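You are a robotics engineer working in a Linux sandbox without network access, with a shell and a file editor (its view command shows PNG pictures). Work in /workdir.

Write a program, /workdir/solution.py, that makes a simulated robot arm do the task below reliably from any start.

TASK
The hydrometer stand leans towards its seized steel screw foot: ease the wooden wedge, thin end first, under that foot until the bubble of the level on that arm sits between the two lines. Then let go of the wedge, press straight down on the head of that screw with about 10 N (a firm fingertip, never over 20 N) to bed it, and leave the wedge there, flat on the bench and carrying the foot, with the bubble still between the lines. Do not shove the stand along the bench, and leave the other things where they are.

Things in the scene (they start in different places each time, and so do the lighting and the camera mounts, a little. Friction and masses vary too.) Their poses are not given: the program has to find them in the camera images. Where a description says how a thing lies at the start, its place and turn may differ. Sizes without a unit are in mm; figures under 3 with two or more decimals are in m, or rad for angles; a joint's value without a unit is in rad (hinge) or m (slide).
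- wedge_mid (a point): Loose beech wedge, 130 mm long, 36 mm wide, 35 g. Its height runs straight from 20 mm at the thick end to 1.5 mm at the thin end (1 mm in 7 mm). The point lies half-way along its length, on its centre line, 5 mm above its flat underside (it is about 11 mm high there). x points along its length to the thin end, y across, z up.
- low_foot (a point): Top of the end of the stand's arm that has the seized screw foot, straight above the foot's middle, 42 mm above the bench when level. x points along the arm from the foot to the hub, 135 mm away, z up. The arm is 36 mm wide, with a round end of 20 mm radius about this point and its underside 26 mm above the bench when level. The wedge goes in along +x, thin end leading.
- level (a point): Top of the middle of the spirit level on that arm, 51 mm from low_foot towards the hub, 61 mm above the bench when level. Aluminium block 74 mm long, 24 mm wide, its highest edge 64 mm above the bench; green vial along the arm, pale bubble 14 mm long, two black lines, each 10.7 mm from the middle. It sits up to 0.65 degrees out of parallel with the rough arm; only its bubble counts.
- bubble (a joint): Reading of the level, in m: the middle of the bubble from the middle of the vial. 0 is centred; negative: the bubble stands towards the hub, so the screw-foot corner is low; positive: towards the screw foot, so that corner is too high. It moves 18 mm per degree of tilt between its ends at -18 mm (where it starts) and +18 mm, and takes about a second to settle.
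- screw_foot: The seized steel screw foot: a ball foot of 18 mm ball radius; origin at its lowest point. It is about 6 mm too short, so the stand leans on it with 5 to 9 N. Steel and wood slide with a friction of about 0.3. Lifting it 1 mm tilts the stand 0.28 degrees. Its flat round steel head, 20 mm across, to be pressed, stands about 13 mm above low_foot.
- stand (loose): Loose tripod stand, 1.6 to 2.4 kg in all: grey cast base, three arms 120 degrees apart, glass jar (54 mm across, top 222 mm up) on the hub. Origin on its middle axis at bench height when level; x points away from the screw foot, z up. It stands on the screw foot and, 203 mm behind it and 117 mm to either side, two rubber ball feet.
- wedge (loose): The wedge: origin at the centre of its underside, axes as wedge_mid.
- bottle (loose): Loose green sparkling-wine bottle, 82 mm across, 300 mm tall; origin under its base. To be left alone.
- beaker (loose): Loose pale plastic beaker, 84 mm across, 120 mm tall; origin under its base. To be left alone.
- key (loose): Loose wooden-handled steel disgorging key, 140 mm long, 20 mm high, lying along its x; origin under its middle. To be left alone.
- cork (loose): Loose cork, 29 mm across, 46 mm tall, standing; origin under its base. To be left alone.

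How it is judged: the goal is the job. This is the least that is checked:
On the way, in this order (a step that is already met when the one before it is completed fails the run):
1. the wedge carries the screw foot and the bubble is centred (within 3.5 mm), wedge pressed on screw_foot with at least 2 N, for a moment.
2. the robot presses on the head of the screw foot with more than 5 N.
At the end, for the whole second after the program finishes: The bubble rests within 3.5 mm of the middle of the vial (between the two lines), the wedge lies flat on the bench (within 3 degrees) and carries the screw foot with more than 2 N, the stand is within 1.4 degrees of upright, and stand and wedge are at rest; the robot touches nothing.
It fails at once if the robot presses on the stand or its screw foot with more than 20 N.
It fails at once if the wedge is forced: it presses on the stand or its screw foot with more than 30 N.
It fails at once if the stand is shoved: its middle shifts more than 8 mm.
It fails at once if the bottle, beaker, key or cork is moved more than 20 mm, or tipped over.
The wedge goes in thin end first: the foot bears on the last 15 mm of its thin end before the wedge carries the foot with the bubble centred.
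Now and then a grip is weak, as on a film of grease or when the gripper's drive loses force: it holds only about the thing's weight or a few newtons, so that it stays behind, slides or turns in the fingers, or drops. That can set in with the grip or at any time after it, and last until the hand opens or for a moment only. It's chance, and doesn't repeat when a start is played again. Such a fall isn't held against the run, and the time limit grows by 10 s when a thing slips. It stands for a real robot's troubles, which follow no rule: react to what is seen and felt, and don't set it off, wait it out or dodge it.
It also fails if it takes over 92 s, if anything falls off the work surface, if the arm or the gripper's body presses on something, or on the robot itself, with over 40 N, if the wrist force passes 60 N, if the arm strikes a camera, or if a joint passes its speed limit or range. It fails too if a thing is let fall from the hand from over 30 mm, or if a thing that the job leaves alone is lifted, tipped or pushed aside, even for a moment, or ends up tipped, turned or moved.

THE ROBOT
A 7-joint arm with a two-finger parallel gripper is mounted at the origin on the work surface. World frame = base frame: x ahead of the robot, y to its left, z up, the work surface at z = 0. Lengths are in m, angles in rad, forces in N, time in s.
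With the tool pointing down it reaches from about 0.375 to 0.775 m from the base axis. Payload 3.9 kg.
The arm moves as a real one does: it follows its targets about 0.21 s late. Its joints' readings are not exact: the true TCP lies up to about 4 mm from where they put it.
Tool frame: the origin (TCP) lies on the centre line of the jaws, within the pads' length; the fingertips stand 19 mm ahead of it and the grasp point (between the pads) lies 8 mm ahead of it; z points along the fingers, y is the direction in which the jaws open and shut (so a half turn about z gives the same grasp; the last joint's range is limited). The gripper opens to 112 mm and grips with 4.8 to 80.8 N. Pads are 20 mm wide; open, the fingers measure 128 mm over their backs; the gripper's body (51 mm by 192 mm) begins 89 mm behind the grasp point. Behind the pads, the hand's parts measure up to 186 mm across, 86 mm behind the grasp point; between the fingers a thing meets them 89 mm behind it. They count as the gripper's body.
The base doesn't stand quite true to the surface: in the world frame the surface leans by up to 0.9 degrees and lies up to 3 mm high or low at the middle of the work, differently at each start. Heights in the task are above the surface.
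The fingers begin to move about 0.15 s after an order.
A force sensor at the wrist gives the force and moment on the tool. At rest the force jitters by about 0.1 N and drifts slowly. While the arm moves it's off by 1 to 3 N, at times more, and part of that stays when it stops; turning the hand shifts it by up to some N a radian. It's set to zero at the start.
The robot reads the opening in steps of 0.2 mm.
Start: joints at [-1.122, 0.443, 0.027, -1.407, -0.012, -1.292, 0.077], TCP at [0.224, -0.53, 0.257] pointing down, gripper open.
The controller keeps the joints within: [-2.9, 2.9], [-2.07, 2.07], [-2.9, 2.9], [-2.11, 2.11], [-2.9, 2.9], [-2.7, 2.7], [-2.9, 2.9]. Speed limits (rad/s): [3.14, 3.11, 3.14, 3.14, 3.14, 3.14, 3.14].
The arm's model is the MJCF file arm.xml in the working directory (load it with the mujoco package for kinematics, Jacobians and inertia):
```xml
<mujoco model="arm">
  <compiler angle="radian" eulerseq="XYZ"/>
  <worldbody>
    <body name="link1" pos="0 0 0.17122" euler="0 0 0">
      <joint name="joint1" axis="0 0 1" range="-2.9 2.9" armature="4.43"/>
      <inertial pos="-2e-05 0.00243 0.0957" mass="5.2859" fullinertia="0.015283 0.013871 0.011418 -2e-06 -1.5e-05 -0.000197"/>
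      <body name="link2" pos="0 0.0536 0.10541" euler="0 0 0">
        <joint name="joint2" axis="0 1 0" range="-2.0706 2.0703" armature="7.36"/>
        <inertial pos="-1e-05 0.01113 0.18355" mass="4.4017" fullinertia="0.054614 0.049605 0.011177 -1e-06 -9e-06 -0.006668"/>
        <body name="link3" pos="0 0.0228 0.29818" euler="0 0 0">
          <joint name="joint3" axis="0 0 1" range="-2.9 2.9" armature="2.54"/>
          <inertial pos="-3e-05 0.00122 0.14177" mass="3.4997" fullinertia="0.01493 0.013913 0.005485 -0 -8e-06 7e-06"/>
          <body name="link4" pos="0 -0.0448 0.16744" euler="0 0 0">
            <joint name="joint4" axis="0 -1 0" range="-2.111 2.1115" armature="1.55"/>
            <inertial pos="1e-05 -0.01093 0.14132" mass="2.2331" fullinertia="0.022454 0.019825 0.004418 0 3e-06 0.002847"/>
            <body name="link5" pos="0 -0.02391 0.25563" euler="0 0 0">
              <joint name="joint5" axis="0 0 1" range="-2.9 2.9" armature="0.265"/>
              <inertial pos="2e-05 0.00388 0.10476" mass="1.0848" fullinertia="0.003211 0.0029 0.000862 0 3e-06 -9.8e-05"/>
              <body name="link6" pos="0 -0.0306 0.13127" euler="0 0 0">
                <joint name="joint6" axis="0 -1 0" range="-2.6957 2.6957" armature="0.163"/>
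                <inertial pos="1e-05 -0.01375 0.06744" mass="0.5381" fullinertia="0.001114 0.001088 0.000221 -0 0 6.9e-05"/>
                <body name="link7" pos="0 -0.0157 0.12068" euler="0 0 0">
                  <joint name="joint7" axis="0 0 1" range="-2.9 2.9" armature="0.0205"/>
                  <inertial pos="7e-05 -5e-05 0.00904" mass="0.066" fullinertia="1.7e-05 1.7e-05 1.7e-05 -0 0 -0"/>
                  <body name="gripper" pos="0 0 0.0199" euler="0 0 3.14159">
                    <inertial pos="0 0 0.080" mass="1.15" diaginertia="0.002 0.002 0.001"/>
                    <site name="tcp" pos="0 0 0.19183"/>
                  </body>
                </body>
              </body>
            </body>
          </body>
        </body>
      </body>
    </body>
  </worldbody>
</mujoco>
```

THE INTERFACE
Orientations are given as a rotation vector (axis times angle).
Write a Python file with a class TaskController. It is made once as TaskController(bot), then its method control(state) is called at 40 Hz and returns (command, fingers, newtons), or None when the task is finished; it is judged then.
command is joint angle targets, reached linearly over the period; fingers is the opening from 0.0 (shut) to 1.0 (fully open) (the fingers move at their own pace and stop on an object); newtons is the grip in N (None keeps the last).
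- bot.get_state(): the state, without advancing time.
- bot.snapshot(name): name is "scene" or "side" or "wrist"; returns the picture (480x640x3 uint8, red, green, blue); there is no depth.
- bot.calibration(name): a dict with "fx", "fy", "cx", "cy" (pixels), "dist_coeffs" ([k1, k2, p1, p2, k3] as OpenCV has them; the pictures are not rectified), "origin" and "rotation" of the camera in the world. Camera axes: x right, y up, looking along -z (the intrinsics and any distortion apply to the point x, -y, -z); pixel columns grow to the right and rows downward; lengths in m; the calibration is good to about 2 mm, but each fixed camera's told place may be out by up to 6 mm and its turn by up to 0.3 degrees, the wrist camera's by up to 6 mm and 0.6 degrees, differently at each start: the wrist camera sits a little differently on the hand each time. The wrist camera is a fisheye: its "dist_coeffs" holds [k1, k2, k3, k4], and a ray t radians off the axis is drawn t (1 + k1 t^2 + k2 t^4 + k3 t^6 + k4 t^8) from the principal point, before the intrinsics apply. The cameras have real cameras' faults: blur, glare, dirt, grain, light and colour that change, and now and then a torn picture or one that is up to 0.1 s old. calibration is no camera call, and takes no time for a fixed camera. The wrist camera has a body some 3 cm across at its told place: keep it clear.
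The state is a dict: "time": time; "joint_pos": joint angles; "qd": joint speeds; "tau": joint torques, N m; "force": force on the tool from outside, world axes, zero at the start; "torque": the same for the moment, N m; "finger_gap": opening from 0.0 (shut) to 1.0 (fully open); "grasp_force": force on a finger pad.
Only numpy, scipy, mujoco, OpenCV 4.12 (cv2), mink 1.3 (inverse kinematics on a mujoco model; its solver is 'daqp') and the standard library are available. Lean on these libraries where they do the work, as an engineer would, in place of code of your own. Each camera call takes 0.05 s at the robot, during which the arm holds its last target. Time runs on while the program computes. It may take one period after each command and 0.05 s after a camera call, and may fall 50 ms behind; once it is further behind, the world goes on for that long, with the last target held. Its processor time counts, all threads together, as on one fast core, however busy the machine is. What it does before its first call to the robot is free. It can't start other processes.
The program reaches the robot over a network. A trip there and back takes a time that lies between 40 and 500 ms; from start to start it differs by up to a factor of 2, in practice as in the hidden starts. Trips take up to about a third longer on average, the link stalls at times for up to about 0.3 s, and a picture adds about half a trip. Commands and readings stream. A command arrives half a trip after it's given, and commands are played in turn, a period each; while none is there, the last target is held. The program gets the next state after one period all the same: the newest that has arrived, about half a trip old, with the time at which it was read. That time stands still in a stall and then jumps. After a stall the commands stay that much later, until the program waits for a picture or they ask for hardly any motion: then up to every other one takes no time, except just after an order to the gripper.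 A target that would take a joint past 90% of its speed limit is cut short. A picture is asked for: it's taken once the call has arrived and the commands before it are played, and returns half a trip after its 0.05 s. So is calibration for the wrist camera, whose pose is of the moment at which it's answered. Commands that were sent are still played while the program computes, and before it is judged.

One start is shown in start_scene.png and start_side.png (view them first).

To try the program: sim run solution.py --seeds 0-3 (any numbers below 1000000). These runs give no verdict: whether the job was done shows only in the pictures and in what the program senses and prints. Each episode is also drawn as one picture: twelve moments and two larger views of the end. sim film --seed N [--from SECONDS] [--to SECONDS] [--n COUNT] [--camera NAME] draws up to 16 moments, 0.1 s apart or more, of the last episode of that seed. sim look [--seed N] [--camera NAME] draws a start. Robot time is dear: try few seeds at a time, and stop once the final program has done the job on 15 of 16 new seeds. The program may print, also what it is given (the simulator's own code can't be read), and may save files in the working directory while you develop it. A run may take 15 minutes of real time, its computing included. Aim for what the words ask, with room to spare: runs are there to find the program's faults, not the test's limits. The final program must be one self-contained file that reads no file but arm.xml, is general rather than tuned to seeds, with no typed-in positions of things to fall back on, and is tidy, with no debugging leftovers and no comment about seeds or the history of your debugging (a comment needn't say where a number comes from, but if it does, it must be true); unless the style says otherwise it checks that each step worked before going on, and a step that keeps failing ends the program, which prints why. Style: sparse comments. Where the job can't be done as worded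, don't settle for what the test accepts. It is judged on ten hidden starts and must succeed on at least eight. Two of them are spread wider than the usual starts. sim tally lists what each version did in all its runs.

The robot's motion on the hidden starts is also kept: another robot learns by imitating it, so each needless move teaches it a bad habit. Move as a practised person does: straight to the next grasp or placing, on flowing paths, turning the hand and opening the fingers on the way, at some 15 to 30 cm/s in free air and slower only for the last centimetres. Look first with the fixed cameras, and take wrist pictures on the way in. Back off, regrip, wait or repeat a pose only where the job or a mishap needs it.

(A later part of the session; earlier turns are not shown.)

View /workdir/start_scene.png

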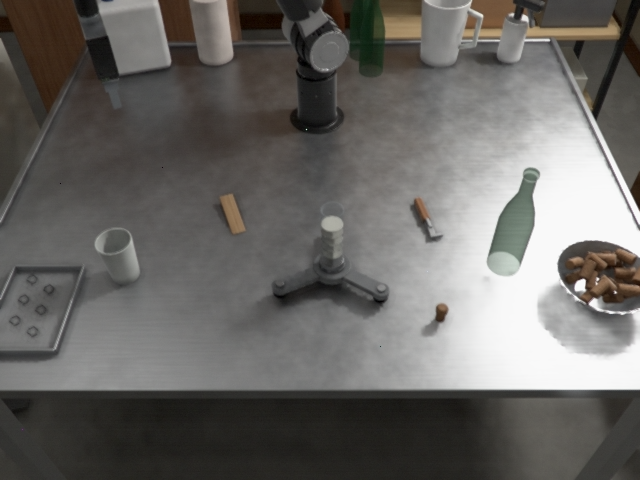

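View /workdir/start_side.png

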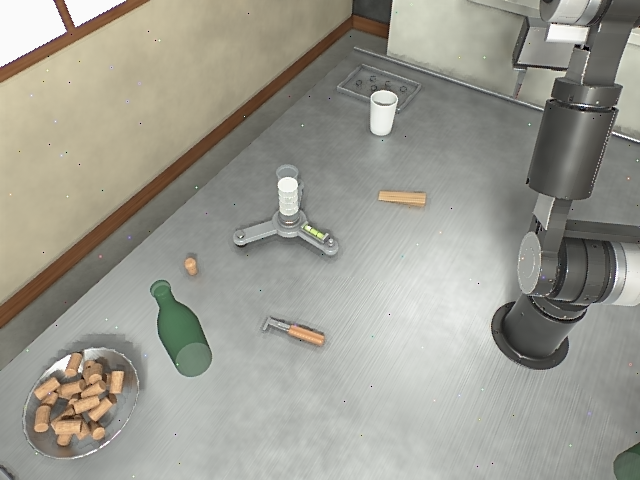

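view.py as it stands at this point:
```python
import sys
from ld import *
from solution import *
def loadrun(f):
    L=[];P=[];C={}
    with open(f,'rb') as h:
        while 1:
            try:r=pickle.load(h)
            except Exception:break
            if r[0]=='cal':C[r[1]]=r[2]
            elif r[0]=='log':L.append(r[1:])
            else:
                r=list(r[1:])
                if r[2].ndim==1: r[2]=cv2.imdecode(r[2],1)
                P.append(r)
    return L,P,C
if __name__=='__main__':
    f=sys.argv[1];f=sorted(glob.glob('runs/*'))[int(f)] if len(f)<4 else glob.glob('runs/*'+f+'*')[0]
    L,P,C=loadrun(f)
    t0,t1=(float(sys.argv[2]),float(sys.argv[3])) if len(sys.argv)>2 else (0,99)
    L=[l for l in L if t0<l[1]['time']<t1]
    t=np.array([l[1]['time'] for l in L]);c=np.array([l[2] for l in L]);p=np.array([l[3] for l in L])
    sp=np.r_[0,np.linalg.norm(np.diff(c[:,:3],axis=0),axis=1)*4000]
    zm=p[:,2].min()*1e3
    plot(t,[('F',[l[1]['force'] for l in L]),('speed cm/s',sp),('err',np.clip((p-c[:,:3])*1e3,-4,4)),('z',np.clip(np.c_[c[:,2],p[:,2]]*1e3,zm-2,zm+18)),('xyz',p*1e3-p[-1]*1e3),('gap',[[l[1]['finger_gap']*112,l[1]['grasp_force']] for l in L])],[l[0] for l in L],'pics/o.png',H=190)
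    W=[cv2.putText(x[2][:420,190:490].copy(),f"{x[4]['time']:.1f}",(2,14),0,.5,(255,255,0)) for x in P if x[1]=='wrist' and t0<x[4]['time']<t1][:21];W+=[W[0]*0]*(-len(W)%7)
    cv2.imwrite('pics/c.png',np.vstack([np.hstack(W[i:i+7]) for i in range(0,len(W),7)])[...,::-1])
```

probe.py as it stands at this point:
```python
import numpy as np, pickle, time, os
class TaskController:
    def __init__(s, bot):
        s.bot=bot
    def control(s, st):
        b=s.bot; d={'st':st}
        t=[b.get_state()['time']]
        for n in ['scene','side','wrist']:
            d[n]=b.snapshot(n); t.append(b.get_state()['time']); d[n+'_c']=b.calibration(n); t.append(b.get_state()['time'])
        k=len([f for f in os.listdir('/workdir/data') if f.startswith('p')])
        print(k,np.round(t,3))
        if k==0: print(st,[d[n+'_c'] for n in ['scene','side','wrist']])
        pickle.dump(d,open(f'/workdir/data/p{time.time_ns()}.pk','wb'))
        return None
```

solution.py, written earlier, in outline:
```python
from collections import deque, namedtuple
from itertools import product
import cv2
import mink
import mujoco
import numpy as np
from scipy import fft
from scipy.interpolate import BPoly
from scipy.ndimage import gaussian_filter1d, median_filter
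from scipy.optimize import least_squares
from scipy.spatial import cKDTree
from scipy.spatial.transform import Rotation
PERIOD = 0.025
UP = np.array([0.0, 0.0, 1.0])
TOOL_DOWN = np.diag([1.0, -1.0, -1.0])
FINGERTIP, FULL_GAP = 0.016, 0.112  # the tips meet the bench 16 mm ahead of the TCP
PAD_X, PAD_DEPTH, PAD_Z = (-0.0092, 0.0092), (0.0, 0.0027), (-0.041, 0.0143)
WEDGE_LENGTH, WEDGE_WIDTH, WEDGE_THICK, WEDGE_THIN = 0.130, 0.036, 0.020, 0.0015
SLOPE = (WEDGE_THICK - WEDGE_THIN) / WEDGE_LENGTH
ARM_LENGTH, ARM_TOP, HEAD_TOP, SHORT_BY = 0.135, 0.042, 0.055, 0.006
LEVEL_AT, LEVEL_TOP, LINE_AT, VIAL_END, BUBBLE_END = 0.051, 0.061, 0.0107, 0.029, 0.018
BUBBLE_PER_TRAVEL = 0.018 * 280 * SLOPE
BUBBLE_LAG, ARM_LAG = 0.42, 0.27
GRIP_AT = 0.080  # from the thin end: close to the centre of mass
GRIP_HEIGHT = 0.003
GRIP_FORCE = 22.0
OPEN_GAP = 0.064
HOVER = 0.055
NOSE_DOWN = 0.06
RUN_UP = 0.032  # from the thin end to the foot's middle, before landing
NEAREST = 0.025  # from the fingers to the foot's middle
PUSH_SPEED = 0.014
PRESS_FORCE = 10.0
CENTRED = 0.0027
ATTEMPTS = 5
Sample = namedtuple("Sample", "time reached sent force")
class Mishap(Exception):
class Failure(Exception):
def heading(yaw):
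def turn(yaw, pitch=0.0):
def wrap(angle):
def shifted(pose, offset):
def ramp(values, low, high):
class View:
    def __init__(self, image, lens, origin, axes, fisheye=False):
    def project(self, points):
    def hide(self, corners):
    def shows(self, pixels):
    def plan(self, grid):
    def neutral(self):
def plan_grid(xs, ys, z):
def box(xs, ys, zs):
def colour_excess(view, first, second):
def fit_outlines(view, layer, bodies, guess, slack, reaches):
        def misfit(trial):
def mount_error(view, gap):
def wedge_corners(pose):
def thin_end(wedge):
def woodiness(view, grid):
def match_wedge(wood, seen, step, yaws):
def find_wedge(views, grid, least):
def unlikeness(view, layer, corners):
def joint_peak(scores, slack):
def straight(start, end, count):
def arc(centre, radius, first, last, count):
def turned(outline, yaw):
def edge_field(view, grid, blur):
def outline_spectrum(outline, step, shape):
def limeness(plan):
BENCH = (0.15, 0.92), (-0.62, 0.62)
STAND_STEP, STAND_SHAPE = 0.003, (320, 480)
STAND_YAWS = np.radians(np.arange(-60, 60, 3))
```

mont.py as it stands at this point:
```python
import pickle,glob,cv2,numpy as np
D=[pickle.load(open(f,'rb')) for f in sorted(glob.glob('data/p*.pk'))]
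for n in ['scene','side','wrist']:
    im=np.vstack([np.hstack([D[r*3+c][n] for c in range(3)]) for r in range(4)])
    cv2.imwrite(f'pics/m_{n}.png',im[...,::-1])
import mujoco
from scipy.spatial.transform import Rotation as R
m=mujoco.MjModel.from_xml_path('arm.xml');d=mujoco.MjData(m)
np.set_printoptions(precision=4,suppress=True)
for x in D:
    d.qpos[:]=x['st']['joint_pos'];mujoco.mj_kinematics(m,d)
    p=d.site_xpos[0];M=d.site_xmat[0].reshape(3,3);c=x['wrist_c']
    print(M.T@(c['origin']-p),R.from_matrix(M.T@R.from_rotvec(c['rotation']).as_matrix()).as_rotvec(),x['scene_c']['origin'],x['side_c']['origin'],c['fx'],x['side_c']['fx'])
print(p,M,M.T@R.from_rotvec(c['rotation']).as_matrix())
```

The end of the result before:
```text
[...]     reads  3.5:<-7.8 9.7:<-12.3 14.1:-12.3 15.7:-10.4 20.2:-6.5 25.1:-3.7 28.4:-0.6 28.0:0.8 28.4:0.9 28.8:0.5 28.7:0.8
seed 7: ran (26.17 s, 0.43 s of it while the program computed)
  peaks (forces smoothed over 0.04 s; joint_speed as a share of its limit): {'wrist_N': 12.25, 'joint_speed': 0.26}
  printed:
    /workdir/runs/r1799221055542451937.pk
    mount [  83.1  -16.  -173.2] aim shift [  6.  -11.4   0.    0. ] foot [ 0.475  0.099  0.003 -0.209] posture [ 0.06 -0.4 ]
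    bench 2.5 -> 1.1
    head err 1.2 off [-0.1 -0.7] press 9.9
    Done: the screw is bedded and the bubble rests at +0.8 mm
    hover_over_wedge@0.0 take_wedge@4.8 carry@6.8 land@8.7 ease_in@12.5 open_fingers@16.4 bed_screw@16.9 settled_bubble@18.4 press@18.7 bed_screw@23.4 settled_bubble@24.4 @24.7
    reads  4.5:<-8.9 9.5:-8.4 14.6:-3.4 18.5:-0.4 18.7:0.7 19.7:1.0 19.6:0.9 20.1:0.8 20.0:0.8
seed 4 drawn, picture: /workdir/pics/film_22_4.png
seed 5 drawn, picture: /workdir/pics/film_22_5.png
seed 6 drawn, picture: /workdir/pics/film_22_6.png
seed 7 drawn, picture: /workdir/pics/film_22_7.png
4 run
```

```bash
cd /workdir; python view.py 621390874
```

View /workdir/pics/o.png

View /workdir/pics/c.png

View /workdir/pics/film_22_7.png

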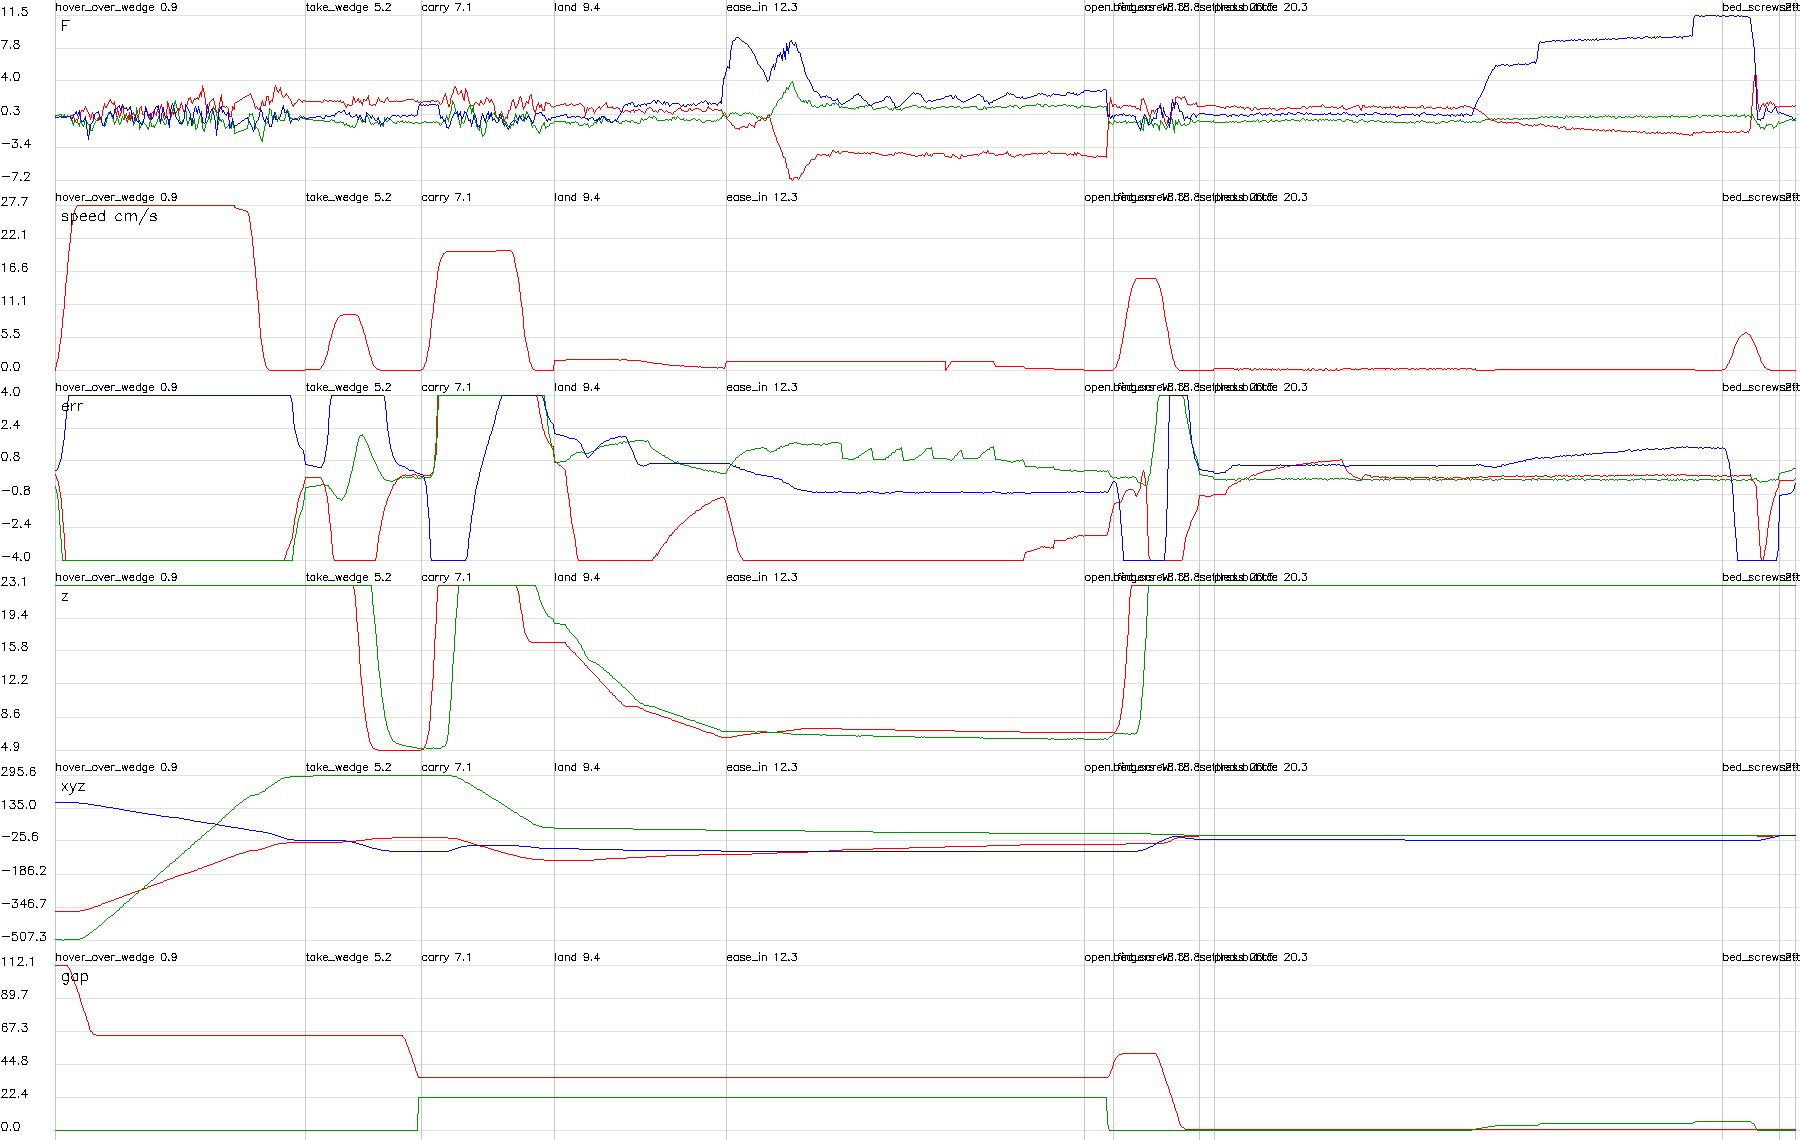

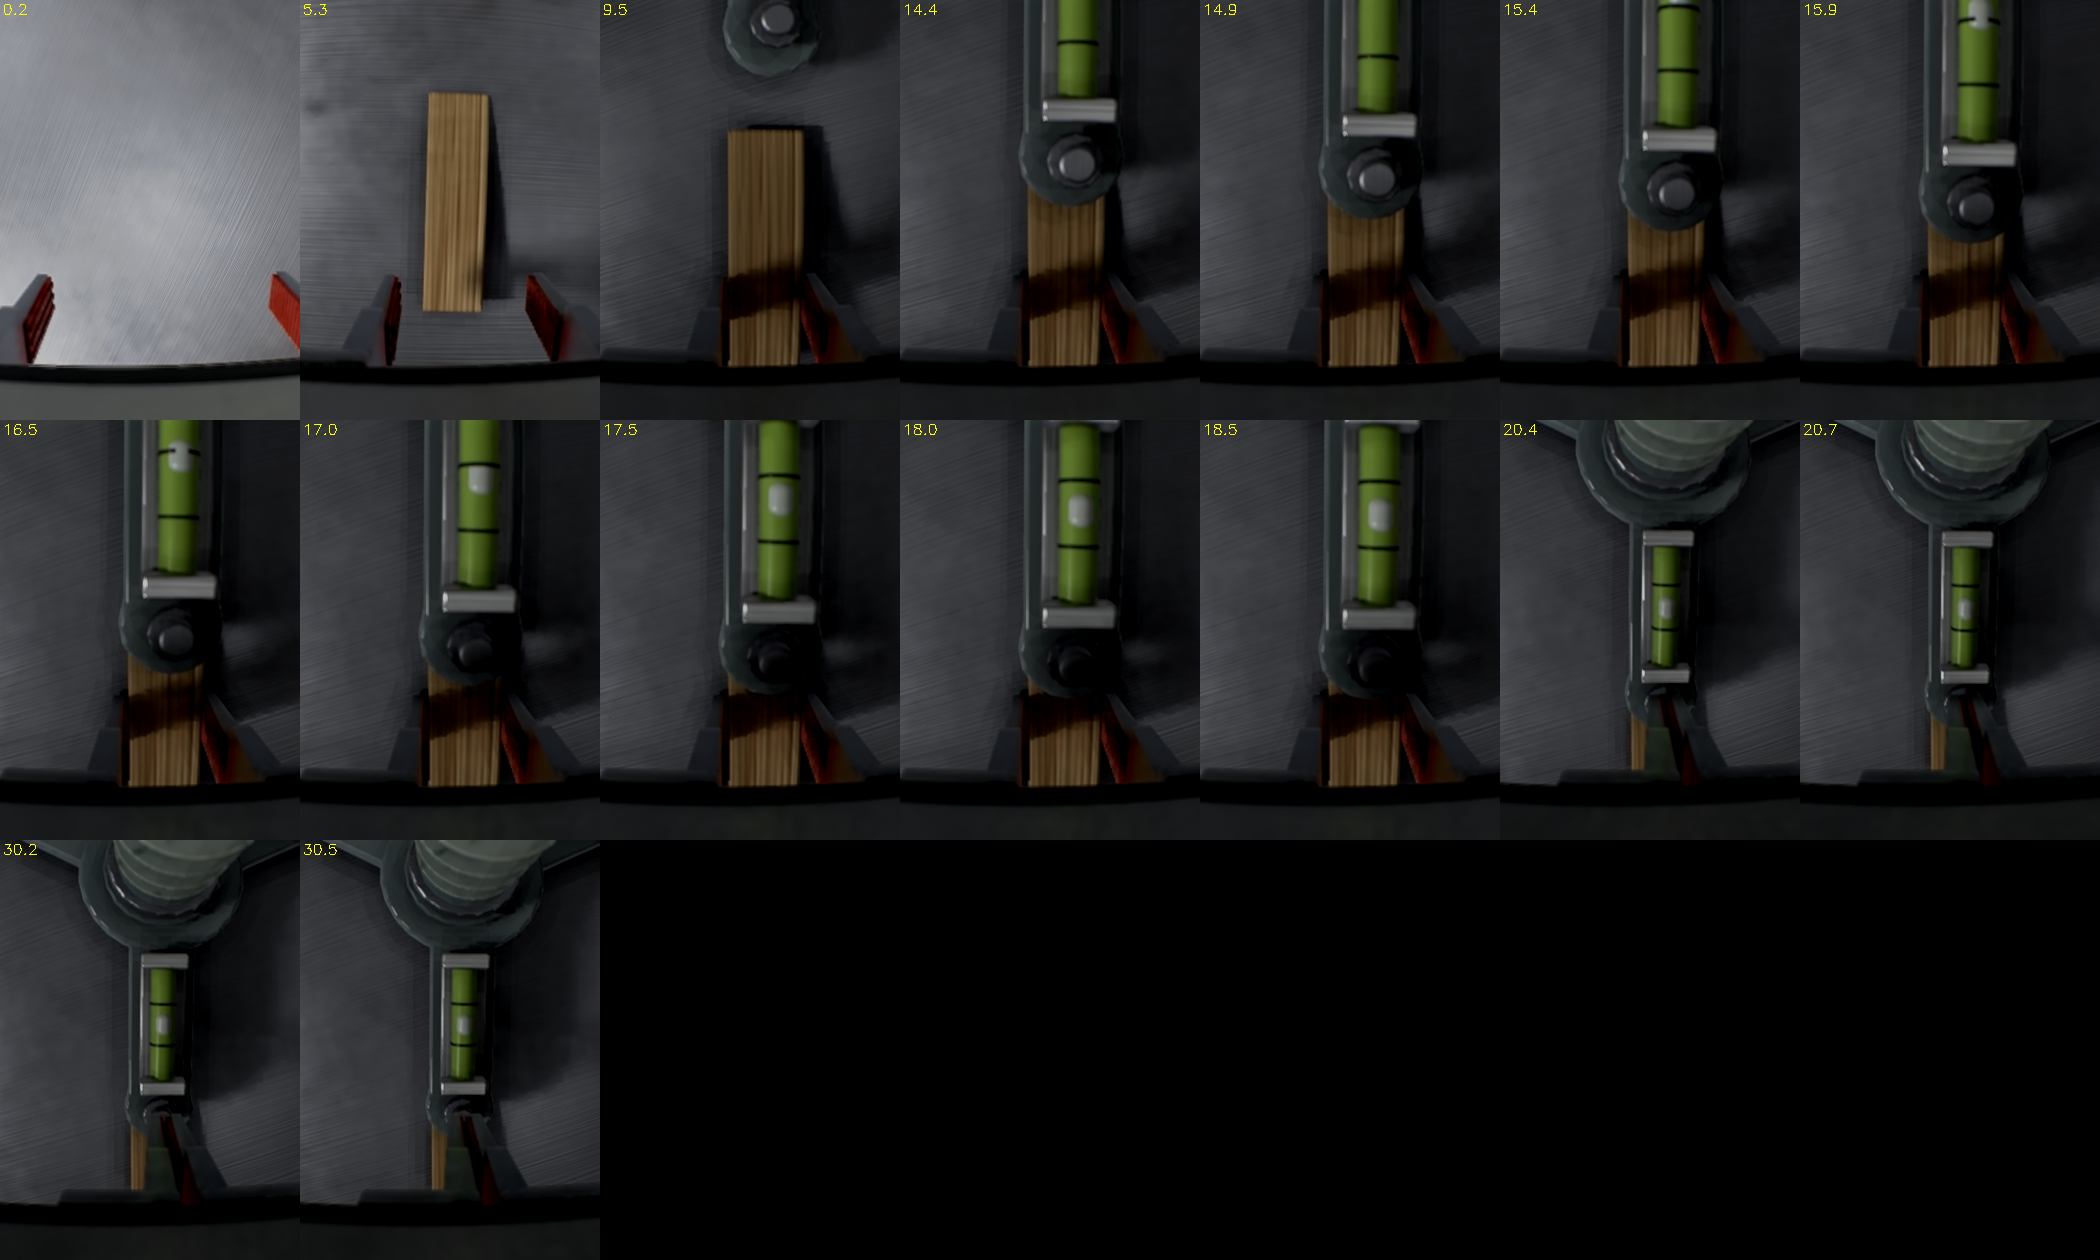

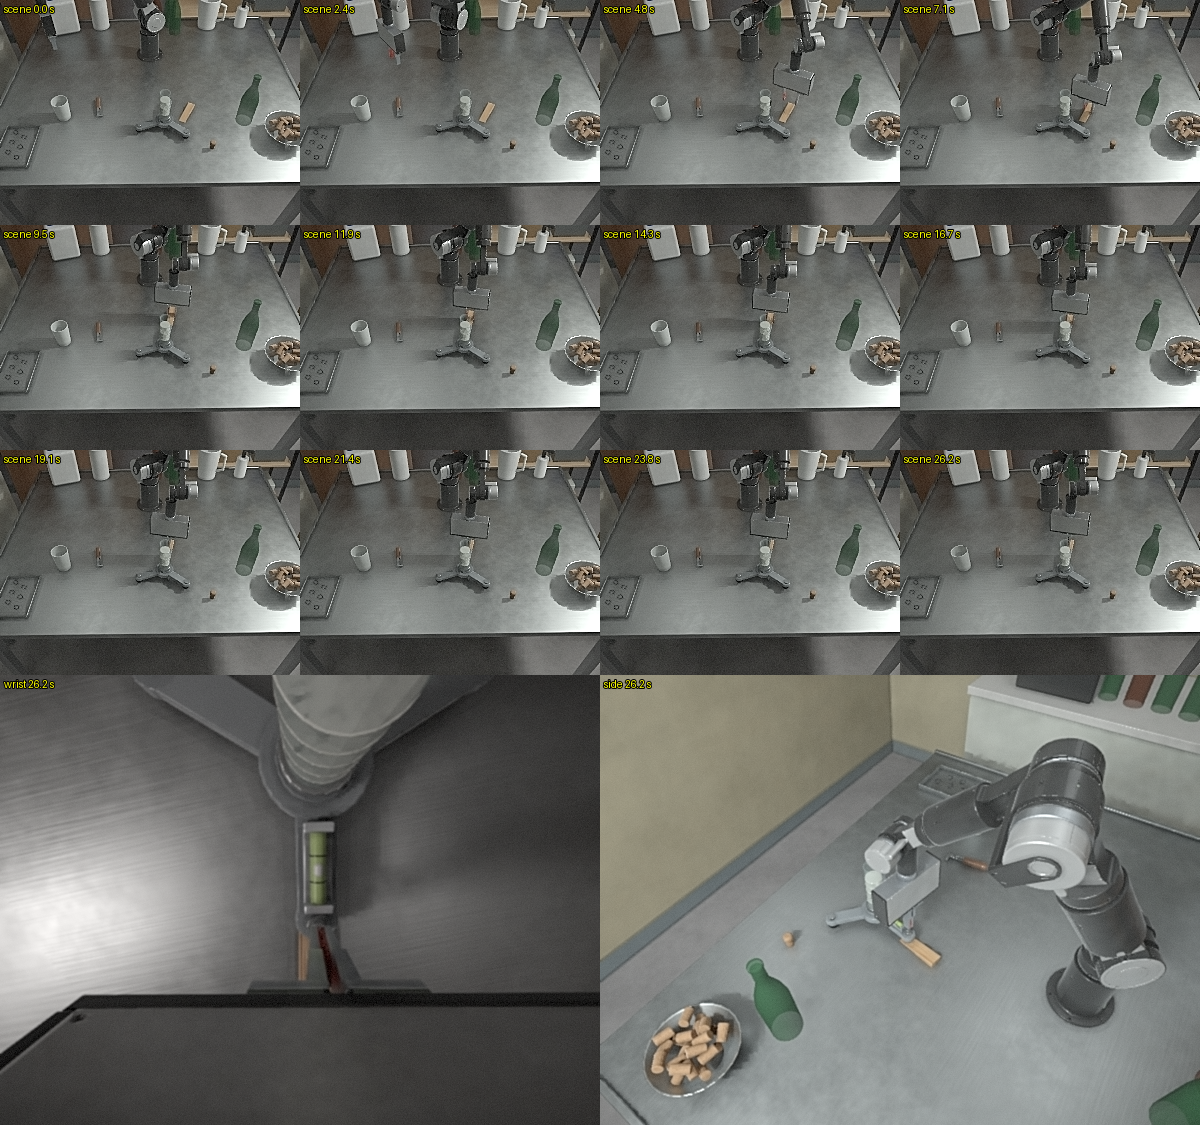

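```bash
cd /workdir; mkdir -p lk; for s in $(seq 100 129); do f=$(sim look --seed $s | awk '{print $2}'); mv $f lk/s$s.png; done; python - <<'E'
import cv2,numpy as np,glob,pickle
I=[cv2.putText(cv2.resize(cv2.imread(f)[130:380],None,fx=.6,fy=.6,interpolation=cv2.INTER_AREA),f[4:7],(2,12),0,.45,(0,255,255)) for f in sorted(glob.glob('lk/s*'))]
cv2.imwrite('pics/o.png',np.vstack([np.hstack(I[i:i+5]) for i in range(0,30,5)]))
D=[pickle.load(open(f,'rb')) for f in sorted(glob.glob('data/p*.pk'))]
cv2.imwrite('pics/c.png',np.vstack([np.hstack([D[6+r*3+c]['wrist'] for c in range(3)]) for r in range(2)])[...,::-1])
E
```

View /workdir/pics/o.png

View /workdir/pics/c.png

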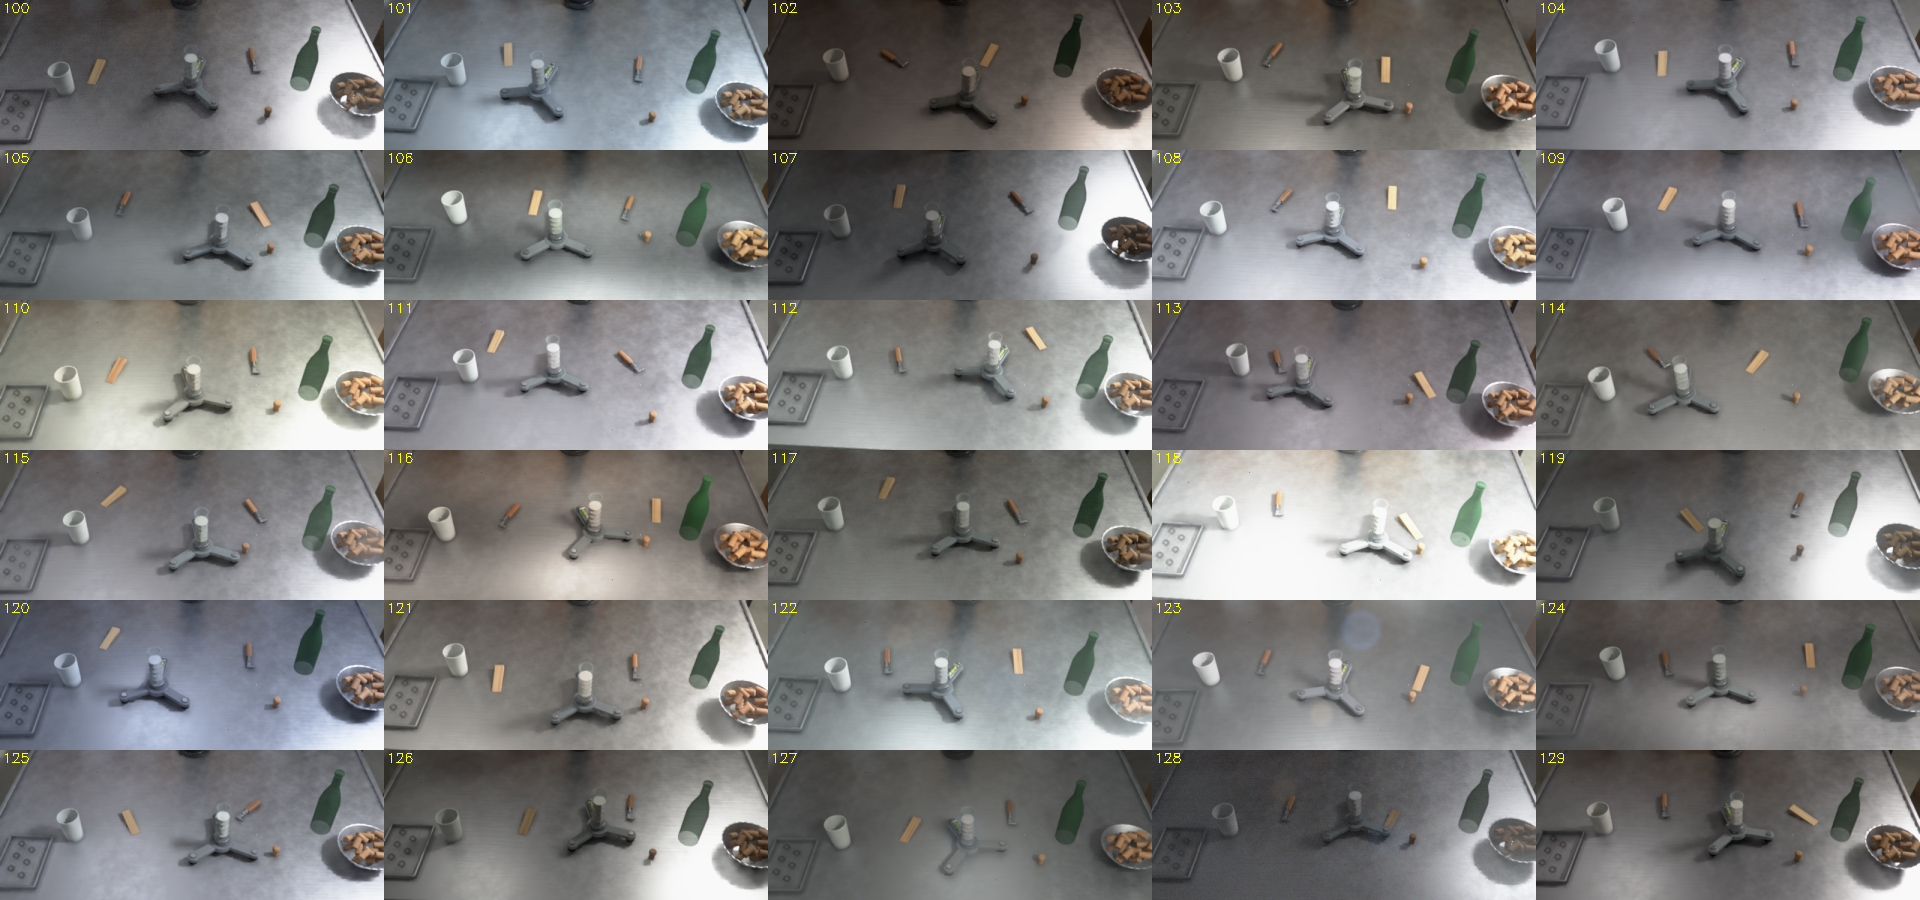

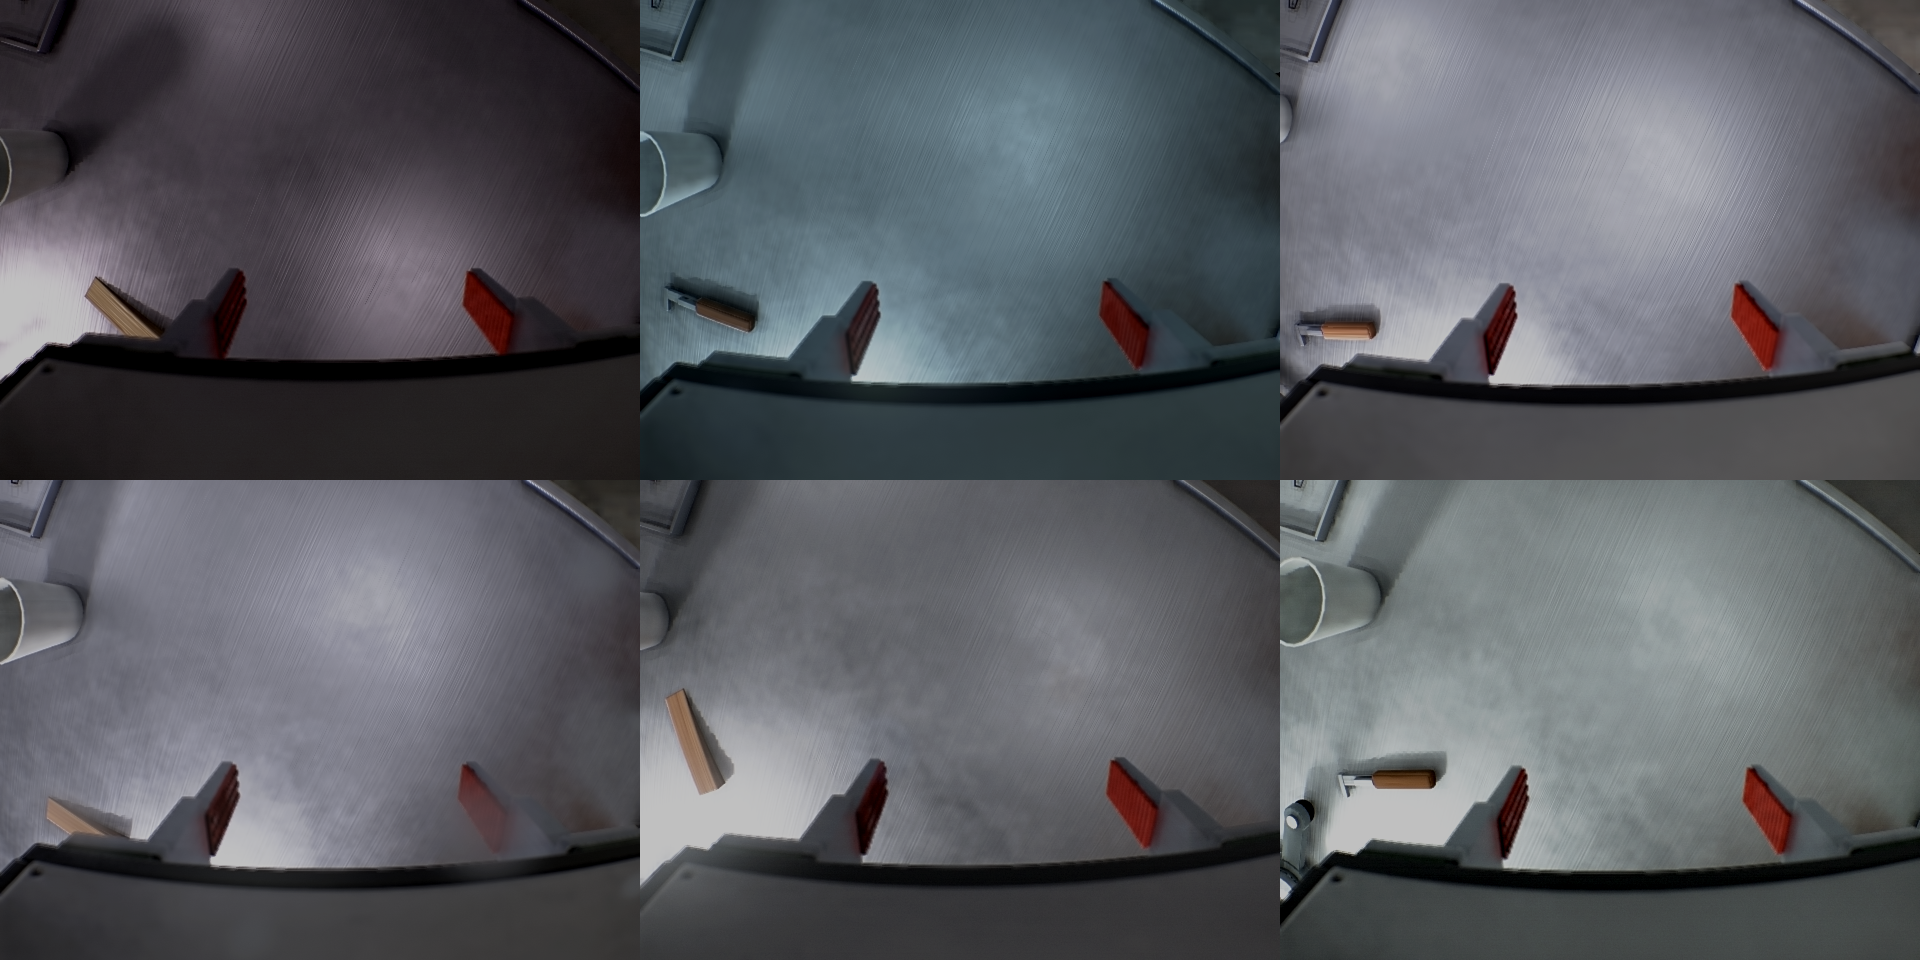

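```bash
cd /workdir; for s in 100 113 114 116 118 119 123 126 127 128 129; do sim run probe.py --seeds $s >/dev/null; done; cat > t4.py <<'E'
import pickle,glob,time,sys
from solution import *
np.set_printoptions(precision=3,suppress=True,linewidth=150)
D=[pickle.load(open(f,'rb')) for f in sorted(glob.glob('data/p*.pk'))][12:]
def V(d,n): c=d[n+'_c']; return View(d[n],c,c['origin'],Rotation.from_rotvec(c['rotation']).as_matrix(),n=='wrist')
A=Arm();o=[]
for d in D:
    vs=[V(d,'scene'),V(d,'side')]
    w=TaskController.wedge_from_afar(vs);s=find_stand(vs)
    g=bench_grid(.004,.008);sc=[match_wedge(*woodiness(v,g),.004,np.radians(np.arange(0,180,7.5))) for v in vs]
    v=V(d,'wrist');p,M=A.forward(d['st']['joint_pos']);v.origin=M.T@(v.origin-p);v.axes=M.T@v.axes
    e=mount_error(v,.112);print(w,s,(e[0]*1e3).round(1),np.round(e[1],2),joint_peak(sc,2)[2],[x.max().round(2) for x in sc])
    im=vs[1].plan(plan_grid(np.arange(.3,.9,.002),np.arange(-.6,.6,.002),.0))[0].astype('u1')
    px=lambda P:np.c_[(P[:,1]+.6)/.002,(P[:,0]-.3)/.002].round().astype('i4')
    if w is not None:
        cv2.polylines(im,[cv2.convexHull(px(wedge_corners(w)))],True,(255,0,0));g=w[:3]-.015*heading(w[3])
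        cv2.polylines(im,[cv2.convexHull(px(box((-.026,.026),(-.096,.096),[0])@turn(w[3]).T+g))],True,(0,0,255))
        cv2.circle(im,tuple(px((g+turn(w[3])@[.083,.017,0])[None])[0].tolist()),8,(0,0,255))
    if s is not None:
        for q in px(stand_surface(s).data): im[q[1],q[0]]=(255,255,0)
    o.append(im)
o+=[o[0]*0]*(-len(o)%3)
cv2.imwrite('pics/o.png',np.vstack([np.hstack(o[i:i+3]) for i in range(0,len(o),3)])[...,::-1])
E
python t4.py
```

View /workdir/pics/o.png

```text
[ 0.517 -0.382  0.    -0.187  0.   ] [ 0.484  0.078  0.    -0.367] [ 3.3  0.2 -0.8] 0.99 1.1336222 [np.float32(1.16), np.float32(1.11)]
[0.571 0.356 0.    0.433 0.   ] [ 0.49  -0.126  0.    -0.105] [-5.7 -1.2 -1.1] 1.0 1.169596 [np.float32(1.17), np.float32(1.17)]
[ 0.487  0.144  0.    -0.596  0.   ] [ 0.549 -0.159  0.     0.052] [ 1.1 -0.6 -5.1] 1.0 1.1502848 [np.float32(1.12), np.float32(1.19)]
[ 0.468  0.37   0.    -0.098  0.   ] [0.496 0.048 0.    0.419] [-5.5  3.  -2.8] 0.98 1.1817219 [np.float32(1.17), np.float32(1.2)]
[ 0.558  0.276  0.     0.535 -0.   ] [ 0.517  0.153  0.    -0.105] [-0.9  1.8 -3.5] 0.99 1.1856804 [np.float32(1.18), np.float32(1.19)]
[ 0.549 -0.154  0.     0.708 -0.   ] [ 0.587 -0.012  0.    -0.262] [ 5.8 -1.6  1.7] 1.0 1.1378331 [np.float32(1.18), np.float32(1.11)]
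[ 0.579  0.339  0.    -0.427  0.   ] [ 0.522  0.039  0.    -0.367] [-0.   0.2  0.4] 1.0 1.169296 [np.float32(1.15), np.float32(1.19)]
[ 0.577 -0.197  0.    -0.173 -0.   ] [0.483 0.059 0.    0.262] [ 0.1  1.5 -1.6] 1.0 1.1626005 [np.float32(1.18), np.float32(1.14)]
[ 0.555 -0.197  0.    -0.385  0.   ] [ 0.534 -0.015  0.     0.471] [ 1.   1.6 -4.7] 1.0 1.1805913 [np.float32(1.18), np.float32(1.18)]
[ 0.564  0.198  0.    -0.434  0.   ] [0.453 0.028 0.    0.157] [-4.7 -3.3 -1.5] 0.99 1.0322711 [np.float32(0.88), np.float32(1.19)]
[ 0.483  0.346  0.     0.875 -0.   ] [0.474 0.007 0.    0.367] [ 2.1  2.3 -3.6] 1.0 1.152606 [np.float32(1.13), np.float32(1.18)]
```

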